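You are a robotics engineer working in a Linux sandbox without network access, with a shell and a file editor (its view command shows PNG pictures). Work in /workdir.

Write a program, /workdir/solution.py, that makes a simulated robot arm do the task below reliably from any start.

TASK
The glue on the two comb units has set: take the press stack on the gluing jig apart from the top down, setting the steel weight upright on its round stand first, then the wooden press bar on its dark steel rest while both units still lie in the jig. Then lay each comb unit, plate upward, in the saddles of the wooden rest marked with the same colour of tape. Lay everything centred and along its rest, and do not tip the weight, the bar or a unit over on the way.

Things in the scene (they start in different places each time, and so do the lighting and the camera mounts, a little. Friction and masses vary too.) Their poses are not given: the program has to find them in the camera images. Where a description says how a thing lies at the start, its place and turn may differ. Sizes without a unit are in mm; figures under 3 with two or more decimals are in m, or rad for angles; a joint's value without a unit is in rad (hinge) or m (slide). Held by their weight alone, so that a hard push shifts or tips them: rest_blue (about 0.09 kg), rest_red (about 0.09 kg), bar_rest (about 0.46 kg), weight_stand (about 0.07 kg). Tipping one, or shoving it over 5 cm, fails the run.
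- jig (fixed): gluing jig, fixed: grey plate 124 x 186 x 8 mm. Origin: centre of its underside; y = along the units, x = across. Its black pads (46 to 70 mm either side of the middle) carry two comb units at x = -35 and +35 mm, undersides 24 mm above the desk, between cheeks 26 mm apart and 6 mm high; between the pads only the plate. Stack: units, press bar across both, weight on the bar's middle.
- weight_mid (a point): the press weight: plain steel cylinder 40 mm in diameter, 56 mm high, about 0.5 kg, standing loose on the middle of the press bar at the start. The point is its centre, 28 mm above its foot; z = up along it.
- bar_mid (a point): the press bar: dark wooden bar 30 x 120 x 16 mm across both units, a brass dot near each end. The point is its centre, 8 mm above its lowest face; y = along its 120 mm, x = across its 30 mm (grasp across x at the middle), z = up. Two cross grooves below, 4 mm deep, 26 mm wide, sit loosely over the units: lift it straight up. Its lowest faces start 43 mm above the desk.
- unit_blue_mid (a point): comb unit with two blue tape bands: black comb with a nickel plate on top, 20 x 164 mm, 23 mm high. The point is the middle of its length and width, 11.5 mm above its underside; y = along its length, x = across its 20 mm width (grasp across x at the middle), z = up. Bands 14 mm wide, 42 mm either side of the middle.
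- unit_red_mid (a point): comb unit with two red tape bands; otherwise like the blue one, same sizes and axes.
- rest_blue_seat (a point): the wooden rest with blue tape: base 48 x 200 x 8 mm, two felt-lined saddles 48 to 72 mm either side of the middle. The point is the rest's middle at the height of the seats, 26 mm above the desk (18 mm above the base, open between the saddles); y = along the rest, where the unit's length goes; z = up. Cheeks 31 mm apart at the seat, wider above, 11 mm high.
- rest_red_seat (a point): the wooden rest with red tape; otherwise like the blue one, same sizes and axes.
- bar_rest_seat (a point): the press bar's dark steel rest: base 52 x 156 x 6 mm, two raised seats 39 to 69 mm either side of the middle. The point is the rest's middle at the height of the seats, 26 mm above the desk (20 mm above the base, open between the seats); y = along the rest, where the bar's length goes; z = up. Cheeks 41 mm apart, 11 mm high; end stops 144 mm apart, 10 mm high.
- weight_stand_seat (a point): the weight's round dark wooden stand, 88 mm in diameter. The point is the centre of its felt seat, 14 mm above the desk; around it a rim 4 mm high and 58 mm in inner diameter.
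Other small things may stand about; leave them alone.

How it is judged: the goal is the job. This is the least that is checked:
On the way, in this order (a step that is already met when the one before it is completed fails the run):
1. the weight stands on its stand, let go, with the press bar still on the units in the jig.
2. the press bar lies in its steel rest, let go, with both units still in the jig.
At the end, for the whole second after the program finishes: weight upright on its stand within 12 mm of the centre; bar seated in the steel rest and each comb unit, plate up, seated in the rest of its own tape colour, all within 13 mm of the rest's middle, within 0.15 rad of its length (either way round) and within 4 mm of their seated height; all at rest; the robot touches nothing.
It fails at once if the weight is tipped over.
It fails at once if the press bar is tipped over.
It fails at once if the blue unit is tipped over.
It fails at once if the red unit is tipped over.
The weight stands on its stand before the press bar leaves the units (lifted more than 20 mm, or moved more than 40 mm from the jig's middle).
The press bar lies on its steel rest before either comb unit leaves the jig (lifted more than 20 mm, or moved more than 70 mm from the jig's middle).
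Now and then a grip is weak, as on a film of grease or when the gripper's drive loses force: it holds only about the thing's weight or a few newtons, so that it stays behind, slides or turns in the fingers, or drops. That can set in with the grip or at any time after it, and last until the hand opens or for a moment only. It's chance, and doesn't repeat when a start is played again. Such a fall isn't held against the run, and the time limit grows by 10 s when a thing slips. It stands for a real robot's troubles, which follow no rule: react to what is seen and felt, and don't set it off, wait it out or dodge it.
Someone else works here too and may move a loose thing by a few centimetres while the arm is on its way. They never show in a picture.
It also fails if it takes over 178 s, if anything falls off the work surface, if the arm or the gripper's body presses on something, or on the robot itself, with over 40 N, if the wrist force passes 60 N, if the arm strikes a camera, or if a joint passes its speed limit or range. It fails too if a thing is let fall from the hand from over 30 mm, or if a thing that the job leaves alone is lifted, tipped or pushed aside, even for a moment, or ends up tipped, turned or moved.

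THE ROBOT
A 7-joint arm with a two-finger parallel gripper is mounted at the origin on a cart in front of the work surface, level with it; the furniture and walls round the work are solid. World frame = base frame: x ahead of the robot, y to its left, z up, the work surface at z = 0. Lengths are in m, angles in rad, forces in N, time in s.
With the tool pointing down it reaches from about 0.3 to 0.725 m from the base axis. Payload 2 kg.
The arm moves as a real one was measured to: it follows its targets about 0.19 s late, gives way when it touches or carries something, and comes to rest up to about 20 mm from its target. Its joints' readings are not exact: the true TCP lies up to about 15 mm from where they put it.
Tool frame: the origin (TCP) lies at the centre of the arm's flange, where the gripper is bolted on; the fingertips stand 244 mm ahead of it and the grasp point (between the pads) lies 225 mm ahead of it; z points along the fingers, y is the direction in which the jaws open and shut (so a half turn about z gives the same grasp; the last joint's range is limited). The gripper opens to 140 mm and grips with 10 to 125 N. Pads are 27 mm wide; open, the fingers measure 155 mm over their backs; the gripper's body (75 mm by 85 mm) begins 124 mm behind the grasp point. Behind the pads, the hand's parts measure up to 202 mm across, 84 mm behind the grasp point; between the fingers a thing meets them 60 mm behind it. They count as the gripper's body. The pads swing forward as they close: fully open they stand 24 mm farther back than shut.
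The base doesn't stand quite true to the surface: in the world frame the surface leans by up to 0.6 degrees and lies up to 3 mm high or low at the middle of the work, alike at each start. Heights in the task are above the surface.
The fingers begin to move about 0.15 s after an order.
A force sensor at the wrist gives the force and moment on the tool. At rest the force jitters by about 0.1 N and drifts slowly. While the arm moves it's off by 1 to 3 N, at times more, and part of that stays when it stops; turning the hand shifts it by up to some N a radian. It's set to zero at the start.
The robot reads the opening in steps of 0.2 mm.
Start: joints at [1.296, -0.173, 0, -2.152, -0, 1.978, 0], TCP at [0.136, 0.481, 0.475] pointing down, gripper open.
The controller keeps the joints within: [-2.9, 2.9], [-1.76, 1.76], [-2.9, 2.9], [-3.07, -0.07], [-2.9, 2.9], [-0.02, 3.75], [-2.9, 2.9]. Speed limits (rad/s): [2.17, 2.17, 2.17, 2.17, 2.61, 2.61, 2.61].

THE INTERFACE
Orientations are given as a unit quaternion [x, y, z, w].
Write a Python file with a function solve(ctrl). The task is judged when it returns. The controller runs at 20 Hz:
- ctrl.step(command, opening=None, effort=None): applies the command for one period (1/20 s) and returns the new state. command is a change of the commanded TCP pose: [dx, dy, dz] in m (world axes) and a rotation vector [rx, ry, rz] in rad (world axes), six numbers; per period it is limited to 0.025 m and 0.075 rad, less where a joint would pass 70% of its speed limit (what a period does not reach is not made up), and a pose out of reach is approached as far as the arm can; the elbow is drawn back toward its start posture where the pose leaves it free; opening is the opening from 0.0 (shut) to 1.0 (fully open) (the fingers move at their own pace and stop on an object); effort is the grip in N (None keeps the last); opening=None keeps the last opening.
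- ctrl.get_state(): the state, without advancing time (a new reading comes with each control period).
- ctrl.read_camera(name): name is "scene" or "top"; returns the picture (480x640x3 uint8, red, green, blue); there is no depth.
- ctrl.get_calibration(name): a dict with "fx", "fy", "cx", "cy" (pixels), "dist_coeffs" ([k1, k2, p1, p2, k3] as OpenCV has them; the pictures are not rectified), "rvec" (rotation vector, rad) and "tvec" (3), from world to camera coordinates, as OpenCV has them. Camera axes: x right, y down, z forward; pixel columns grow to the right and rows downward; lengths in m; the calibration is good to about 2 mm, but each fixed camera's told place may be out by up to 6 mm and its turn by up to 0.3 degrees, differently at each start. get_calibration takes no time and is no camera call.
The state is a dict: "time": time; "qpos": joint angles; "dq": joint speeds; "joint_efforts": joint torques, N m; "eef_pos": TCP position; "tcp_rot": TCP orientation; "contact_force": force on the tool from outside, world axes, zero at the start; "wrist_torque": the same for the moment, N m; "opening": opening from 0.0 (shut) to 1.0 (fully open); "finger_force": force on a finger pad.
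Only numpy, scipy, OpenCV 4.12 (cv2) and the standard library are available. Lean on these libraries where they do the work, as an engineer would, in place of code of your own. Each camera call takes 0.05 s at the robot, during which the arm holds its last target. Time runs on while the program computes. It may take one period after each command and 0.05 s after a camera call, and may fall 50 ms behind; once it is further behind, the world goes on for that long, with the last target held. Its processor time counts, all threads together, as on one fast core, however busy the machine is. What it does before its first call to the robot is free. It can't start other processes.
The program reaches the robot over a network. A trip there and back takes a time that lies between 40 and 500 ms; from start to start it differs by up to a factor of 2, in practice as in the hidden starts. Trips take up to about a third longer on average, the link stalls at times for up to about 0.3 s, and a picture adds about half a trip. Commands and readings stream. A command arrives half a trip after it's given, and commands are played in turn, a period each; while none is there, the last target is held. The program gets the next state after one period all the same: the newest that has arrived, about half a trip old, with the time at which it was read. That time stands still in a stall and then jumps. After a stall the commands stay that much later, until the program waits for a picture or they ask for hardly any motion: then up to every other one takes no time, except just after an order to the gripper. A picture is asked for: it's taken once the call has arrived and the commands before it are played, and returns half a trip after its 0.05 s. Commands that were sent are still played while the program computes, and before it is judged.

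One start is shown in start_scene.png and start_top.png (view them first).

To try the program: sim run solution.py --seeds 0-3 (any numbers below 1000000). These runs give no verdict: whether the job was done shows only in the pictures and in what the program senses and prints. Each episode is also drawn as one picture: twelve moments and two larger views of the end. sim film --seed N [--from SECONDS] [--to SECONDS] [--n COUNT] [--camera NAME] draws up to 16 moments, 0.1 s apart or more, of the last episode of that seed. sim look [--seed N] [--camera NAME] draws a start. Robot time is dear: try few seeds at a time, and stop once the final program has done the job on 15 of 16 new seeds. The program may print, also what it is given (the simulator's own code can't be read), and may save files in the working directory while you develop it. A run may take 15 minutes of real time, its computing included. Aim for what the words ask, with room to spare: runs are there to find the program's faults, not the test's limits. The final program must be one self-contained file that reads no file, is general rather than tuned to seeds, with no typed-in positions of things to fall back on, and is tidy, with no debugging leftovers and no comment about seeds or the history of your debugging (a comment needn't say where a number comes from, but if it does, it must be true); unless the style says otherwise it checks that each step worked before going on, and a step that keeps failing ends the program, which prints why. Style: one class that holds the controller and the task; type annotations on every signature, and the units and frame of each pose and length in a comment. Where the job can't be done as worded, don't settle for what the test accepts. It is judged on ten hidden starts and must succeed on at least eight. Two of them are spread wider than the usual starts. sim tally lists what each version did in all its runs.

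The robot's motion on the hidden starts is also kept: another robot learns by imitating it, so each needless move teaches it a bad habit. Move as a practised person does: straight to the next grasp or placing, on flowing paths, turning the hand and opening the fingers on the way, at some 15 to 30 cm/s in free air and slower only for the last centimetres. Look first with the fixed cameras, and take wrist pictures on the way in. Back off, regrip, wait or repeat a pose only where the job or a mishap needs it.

View /workdir/start_scene.png

View /workdir/start_top.png

```bash
cd /workdir; ls -la; sim --help; sim run --help; sim look --help; sim film --help; python3 -V; nproc
```

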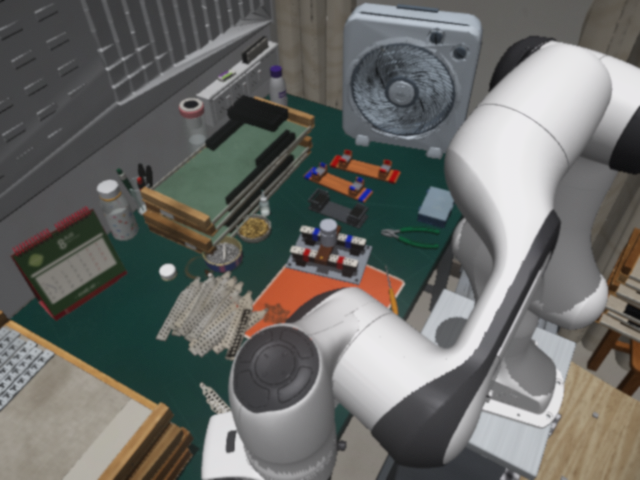

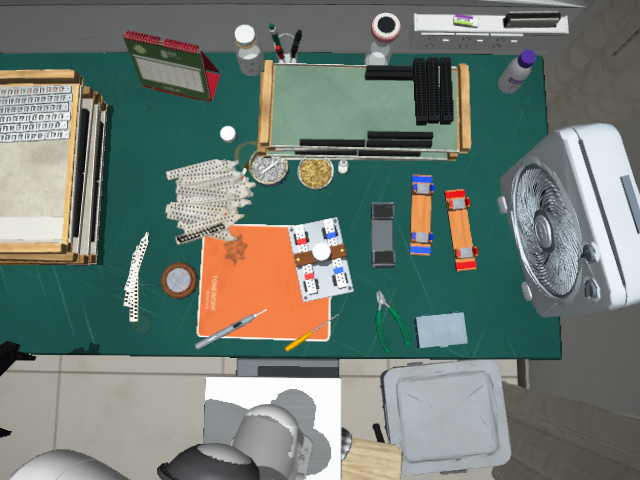

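```text
total 788
drwxr-xr-x  3 agent agent   4096 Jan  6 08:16 .
drwxr-xr-x 23 root  root    4096 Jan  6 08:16 ..
drwxr-xr-x  2 agent agent   4096 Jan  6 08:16 pics
-rw-r--r--  1 agent agent 391750 Jan  1  1970 start_scene.png
-rw-r--r--  1 agent agent 398802 Jan  1  1970 start_top.png
usage: sim [-h] {run,look,film,tally} ...

positional arguments:
  {run,look,film,tally}

options:
  -h, --help            show this help message and exit
usage: sim run [-h] [--seeds SEEDS] [--film] program

positional arguments:
  program

options:
  -h, --help     show this help message and exit
  --seeds SEEDS
  --film
usage: sim look [-h] [--seed SEED] [--camera CAMERA]

options:
  -h, --help       show this help message and exit
  --seed SEED
  --camera CAMERA
usage: sim film [-h] [--seed SEED] [--from START] [--to STOP] [--n N]
                [--camera CAMERA]

options:
  -h, --help       show this help message and exit
  --seed SEED
  --from START
  --to STOP
  --n N
  --camera CAMERA
Python 3.13.15
4
```

```bash
cd /workdir; mkdir -p data; cat > grab.py <<'E'
import numpy as np, cv2, json, os, time
def solve(ctrl):
    s=ctrl.get_state()
    k=len([f for f in os.listdir('data') if f.endswith('.json')])
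    tag='%d_%d'%(k,int(time.time()*1000)%100000)
    cal={}
    for n in ('top','scene'):
        im=ctrl.read_camera(n)
        cv2.imwrite(f'data/{tag}_{n}.png',im[...,::-1])
        cal[n]={a:np.asarray(b).tolist() for a,b in ctrl.get_calibration(n).items()}
        print(n,ctrl.get_state()['time'])
    json.dump(cal,open(f'data/{tag}.json','w'))
    print(tag,cal); print(s)
E
sim run grab.py --seeds 0-1; ls -la data pics; sim look --seed 2 --camera top; python3 -c "import numpy,scipy,cv2;print(numpy.__version__,scipy.__version__,cv2.__version__)"; pip list 2>/dev/null
```

```text
seed 0: ran (2.04 s)
  peaks (forces smoothed over 0.04 s; joint_speed as a share of its limit): {'wrist_N': 0.04, 'joint_speed': 0.0}
  printed:
    top 0.2583
    scene 0.625
    0_80846 {'top': {'fx': 573.5102913170049, 'fy': 573.5102913170049, 'cx': 314.893980520148, 'cy': 237.83508802530804, 'dist_coeffs': [-0.042218439955268174, 0.0, 0.0, 0.0, 0.0], 'rvec': [2.142873125666289, -2.1372371040367706, 0.16752048766343683], 'tvec': [-0.08649355655281211, 0.47117786925865046, 1.3227254301116773]}, 'scene': {'fx': 547.6309326771839, 'fy': 547.6309326771839, 'cx': 322.98876157322246, 'cy': 234.8099150566695, 'dist_coeffs': [0.02822116258586597, 0.0, 0.0, 0.0, 0.0], 'rvec': [0.6859764446815825, -2.6642318929272264, 1.0485855369849244], 'tvec': [0.3204004143933714, 0.2758681775985882, 1.1186491622656363]}}
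    {'time': 0.0, 'qpos': array([ 1.29599226e+00, -1.70569326e-01,  1.49375210e-05, -2.15258537e+00,
           -2.25115013e-07,  1.97839711e+00,  1.46506131e-05]), 'dq': array([-0.00369873, -0.00126278, -0.00315019,  0.00019783,  0.00179902,
            0.00605609,  0.00044251]), 'joint_efforts': array([ -0.18806606, -26.25962714,  -0.37722365,  24.19305692,
             0.64112303,   2.63052778,  -0.02696756]), 'eef_pos': array([0.1357372 , 0.48147338, 0.47326125]), 'tcp_rot': array([ 0.79729356,  0.60358902, -0.00144184,  0.00109329]), 'contact_force': array([0., 0., 0.]), 'wrist_torque': array([-0.00152784, -0.00098826, -0.00229811]), 'finger_force': 0.0, 'opening': 0.9999428571428571}
seed 1: ran (2.01 s)
  peaks (forces smoothed over 0.04 s; joint_speed as a share of its limit): {'wrist_N': 0.04, 'joint_speed': 0.0}
  printed:
    top 0.2333
    scene 0.6
    0_80848 {'top': {'fx': 573.5102913170049, 'fy': 573.5102913170049, 'cx': 314.893980520148, 'cy': 237.83508802530804, 'dist_coeffs': [-0.042218439955268174, 0.0, 0.0, 0.0, 0.0], 'rvec': [2.134288729413019, -2.175190809397871, 0.14579933675343], 'tvec': [-0.0942185383192455, 0.43975074289461946, 1.3289983395252931]}, 'scene': {'fx': 547.6309326771839, 'fy': 547.6309326771839, 'cx': 322.98876157322246, 'cy': 234.8099150566695, 'dist_coeffs': [0.02822116258586597, 0.0, 0.0, 0.0, 0.0], 'rvec': [0.7592634682194052, -2.63992790990971, 1.0425702056667736], 'tvec': [0.35901676331871496, 0.2861084282747429, 1.1174246725615486]}}
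    {'time': 0.0, 'qpos': array([ 1.29600156e+00, -1.70560803e-01,  1.96901594e-06, -2.15259462e+00,
            2.40178343e-06,  1.97842170e+00, -3.72985591e-06]), 'dq': array([-3.17149902e-03,  7.61863377e-05,  3.72850011e-03,  3.31687415e-03,
            2.25158981e-03,  3.31937020e-03,  1.47544557e-03]), 'joint_efforts': array([ -0.185153  , -26.23795119,  -0.36680323,  24.21885972,
             0.6604317 ,   2.63885287,  -0.02730695]), 'eef_pos': array([0.13573959, 0.48147491, 0.47325477]), 'tcp_rot': array([ 0.79728939,  0.60359454, -0.00144052,  0.00108938]), 'contact_force': array([0., 0., 0.]), 'wrist_torque': array([ 0.0022678 , -0.00518863,  0.00153511]), 'finger_force': 0.0, 'opening': 0.9999428571428571}
2 run
data:
total 1772
drwxr-xr-x 2 agent agent   4096 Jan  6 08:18 .
drwxr-xr-x 4 agent agent   4096 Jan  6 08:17 ..
-rw-r--r-- 1 agent agent    624 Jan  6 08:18 0_80846.json
-rw-r--r-- 1 agent agent 450804 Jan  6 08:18 0_80846_scene.png
-rw-r--r-- 1 agent agent 440960 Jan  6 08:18 0_80846_top.png
-rw-r--r-- 1 agent agent    618 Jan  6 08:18 0_80848.json
-rw-r--r-- 1 agent agent 457014 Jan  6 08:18 0_80848_scene.png
-rw-r--r-- 1 agent agent 438489 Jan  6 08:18 0_80848_top.png

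pics:
total 8
drwxr-xr-x 2 agent agent 4096 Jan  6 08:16 .
drwxr-xr-x 4 agent agent 4096 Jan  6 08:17 ..
picture: /workdir/pics/look_1.png
2.3.5 1.16.1 4.12.0
```

```bash
cd /workdir; sim run grab.py --seeds 2-13 | grep -E "^seed|top 0|scene 0"; ls -t data/*.json; sim tally; cat > mont.py <<'E'
import cv2,glob,numpy as np,os
fs=sorted(glob.glob('data/*_top.png'),key=os.path.getmtime)
ims=[cv2.imread(f)[120:380,100:560] for f in fs]
while len(ims)%3: ims.append(ims[0]*0)
cv2.imwrite('m.png',np.vstack([np.hstack(ims[i:i+3]) for i in range(0,len(ims),3)]))
im=cv2.imread(fs[0])[150:330,140:500]
cv2.imwrite('z.png',cv2.resize(im,None,fx=4,fy=4,interpolation=cv2.INTER_CUBIC))
E
python3 mont.py
```

View /workdir/m.png

View /workdir/z.png

```text
seed 2: ran (1.92 s)
    top 0.2583
    scene 0.55
seed 3: ran (1.87 s)
    top 0.1917
    scene 0.5
seed 4: ran (2.03 s)
    top 0.2833
    scene 0.6333
seed 5: ran (2.27 s)
    top 0.4333
    scene 0.85
seed 6: ran (1.86 s)
    top 0.175
    scene 0.4833
seed 7: ran (1.92 s)
    top 0.225
    scene 0.5417
seed 8: ran (2.18 s)
    top 0.325
    scene 0.775
seed 9: ran (2.1 s)
    top 0.3083
    scene 0.6917
seed 10: ran (1.84 s)
    top 0.2
    scene 0.4583
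seed 11: ran (1.92 s)
    top 0.2333
    scene 0.55
seed 12: ran (2.11 s)
    top 0.2583
    scene 0.675
seed 13: ran (1.92 s)
    top 0.2
    scene 0.5333
data/10_12005.json
data/10_11825.json
data/10_11424.json
data/8_9351.json
data/6_5214.json
data/6_5227.json
data/6_4341.json
data/6_3356.json
data/2_97958.json
data/2_97871.json
data/2_97943.json
data/2_97700.json
data/0_80846.json
data/0_80848.json
version 1, grab.py: 14 runs, on seeds 0-13; peak wrist force 0 N, highest fall 0 mm, largest shift of a thing to be left alone 0 mm
The program as it stands hasn't run.
```

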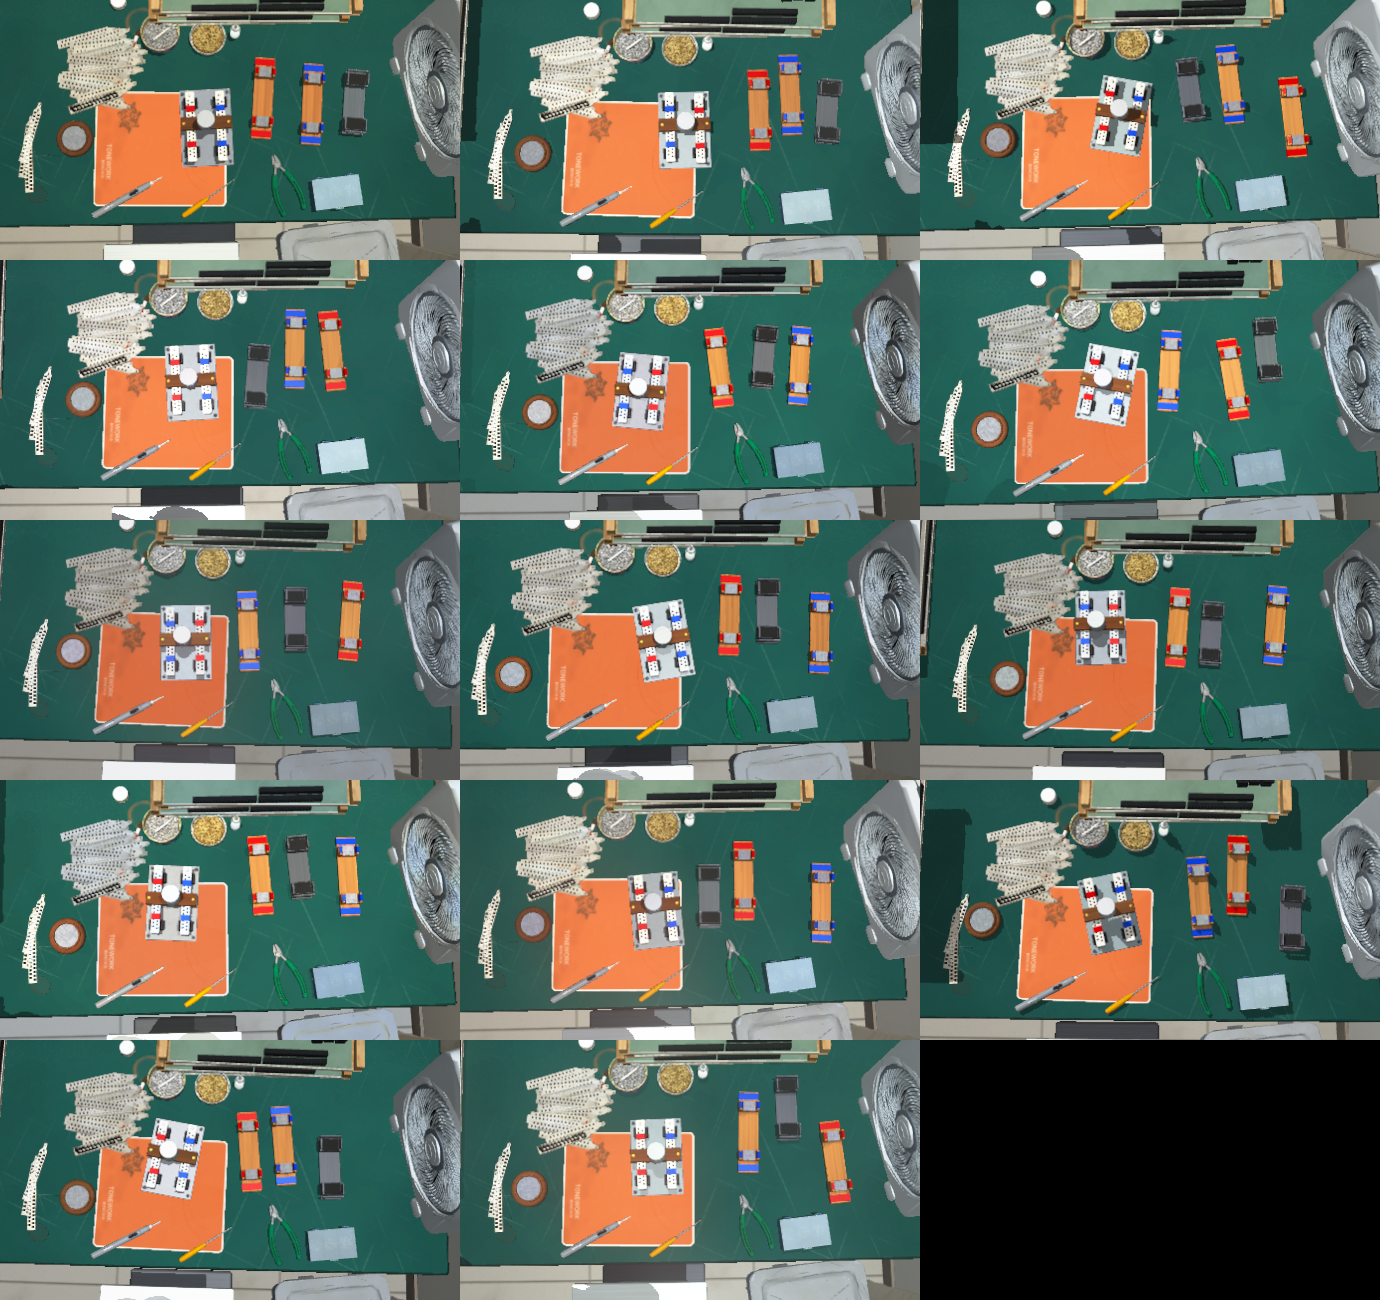

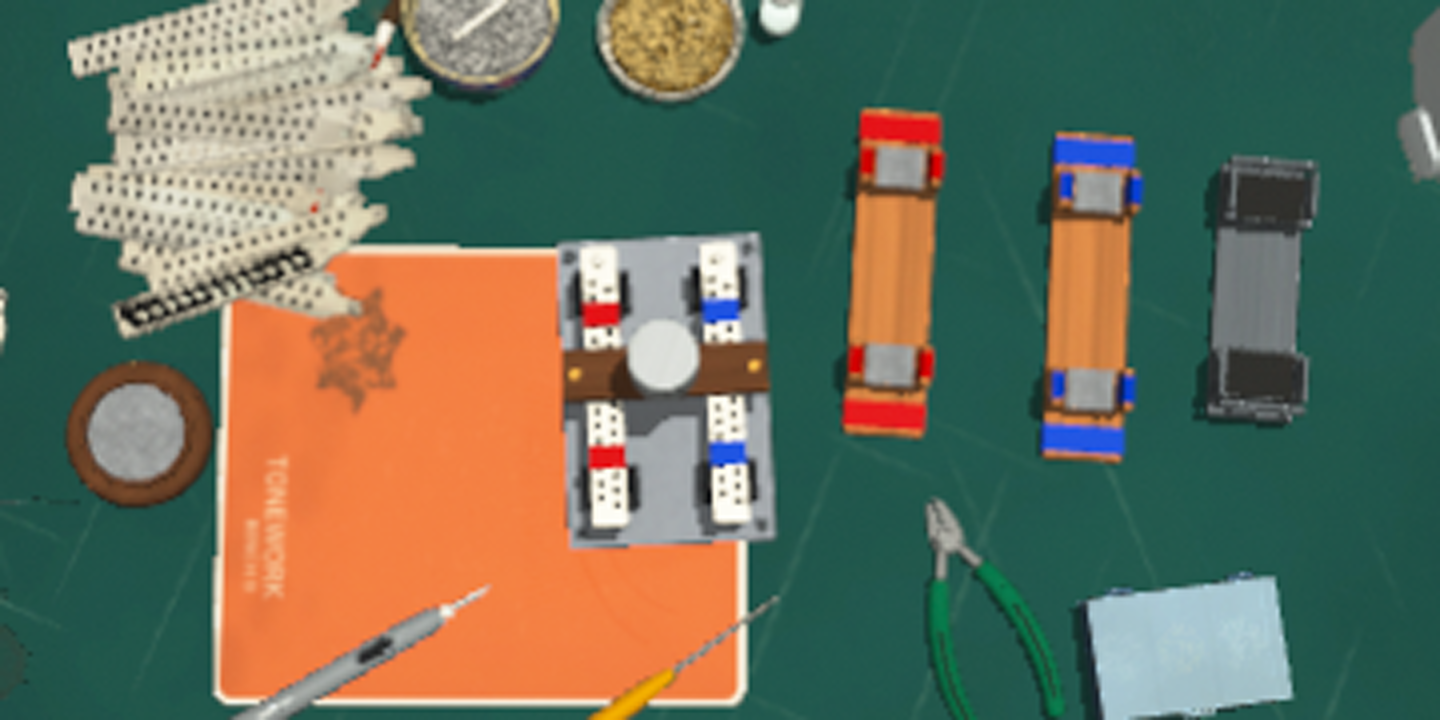

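```bash
cd /workdir; cat > cam.py <<'E'
import numpy as np,cv2,json,glob,os
def load(f):
    return json.load(open(f))
def back(c,uv,z):
    K=np.array([[c['fx'],0,c['cx']],[0,c['fy'],c['cy']],[0,0,1]]);R=cv2.Rodrigues(np.array(c['rvec']))[0];C=-R.T@np.array(c['tvec'])
    n=cv2.undistortPoints(np.array(uv,float).reshape(-1,1,2),K,np.array(c['dist_coeffs'])).reshape(-1,2)
    d=np.c_[n,np.ones(len(n))]@R
    return C+d*((z-C[2])/d[:,2])[:,None]
if __name__=='__main__':
  for f in sorted(glob.glob('data/*.json'),key=os.path.getmtime):
    c=load(f)
    print(f,[(-cv2.Rodrigues(np.array(c[n]['rvec']))[0].T@np.array(c[n]['tvec'])).round(3) for n in c])
  c=load('data/0_80846.json')['top']
  for u,v,z in [(663,355,.115),(138,432,.014),(893,270,.008),(1088,295,.008),(1258,290,.006)]:
    print(back(c,[140+u/4-.375,150+v/4-.375],z))
E
python3 cam.py
```

```text
data/0_80848.json [array([ 0.26 , -0.096,  1.375]), array([0.009, 0.661, 1.011])]
data/0_80846.json [array([ 0.26 , -0.086,  1.38 ]), array([-0.007,  0.642,  1.009])]
data/2_97700.json [array([ 0.246, -0.104,  1.404]), array([-0.011,  0.642,  1.017])]
data/2_97943.json [array([ 0.261, -0.104,  1.399]), array([-0.002,  0.654,  1.022])]
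data/2_97871.json [array([ 0.236, -0.098,  1.402]), array([0.  , 0.67, 1.01])]
data/2_97958.json [array([ 0.262, -0.098,  1.372]), array([0.005, 0.664, 1.033])]
data/6_3356.json [array([ 0.244, -0.117,  1.403]), array([0.011, 0.67 , 1.034])]
data/6_4341.json [array([ 0.261, -0.087,  1.372]), array([-0.021,  0.649,  1.006])]
data/6_5227.json [array([ 0.234, -0.103,  1.399]), array([-0.01 ,  0.674,  1.009])]
data/6_5214.json [array([ 0.235, -0.091,  1.394]), array([-0.021,  0.662,  1.029])]
data/8_9351.json [array([ 0.249, -0.102,  1.406]), array([-0.02 ,  0.663,  1.008])]
data/10_11424.json [array([ 0.237, -0.099,  1.374]), array([-0.019,  0.666,  1.03 ])]
data/10_11825.json [array([ 0.241, -0.106,  1.405]), array([0.01 , 0.657, 1.024])]
data/10_12005.json [array([ 0.26 , -0.112,  1.382]), array([-0.002,  0.66 ,  1.011])]
[[ 0.45782234 -0.06402275  0.115     ]]
[[0.42594964 0.25306455 0.014     ]]
[[ 0.52734808 -0.2020154   0.008     ]]
[[ 0.51221687 -0.32063846  0.008     ]]
[[ 0.51601049 -0.42515445  0.006     ]]
```

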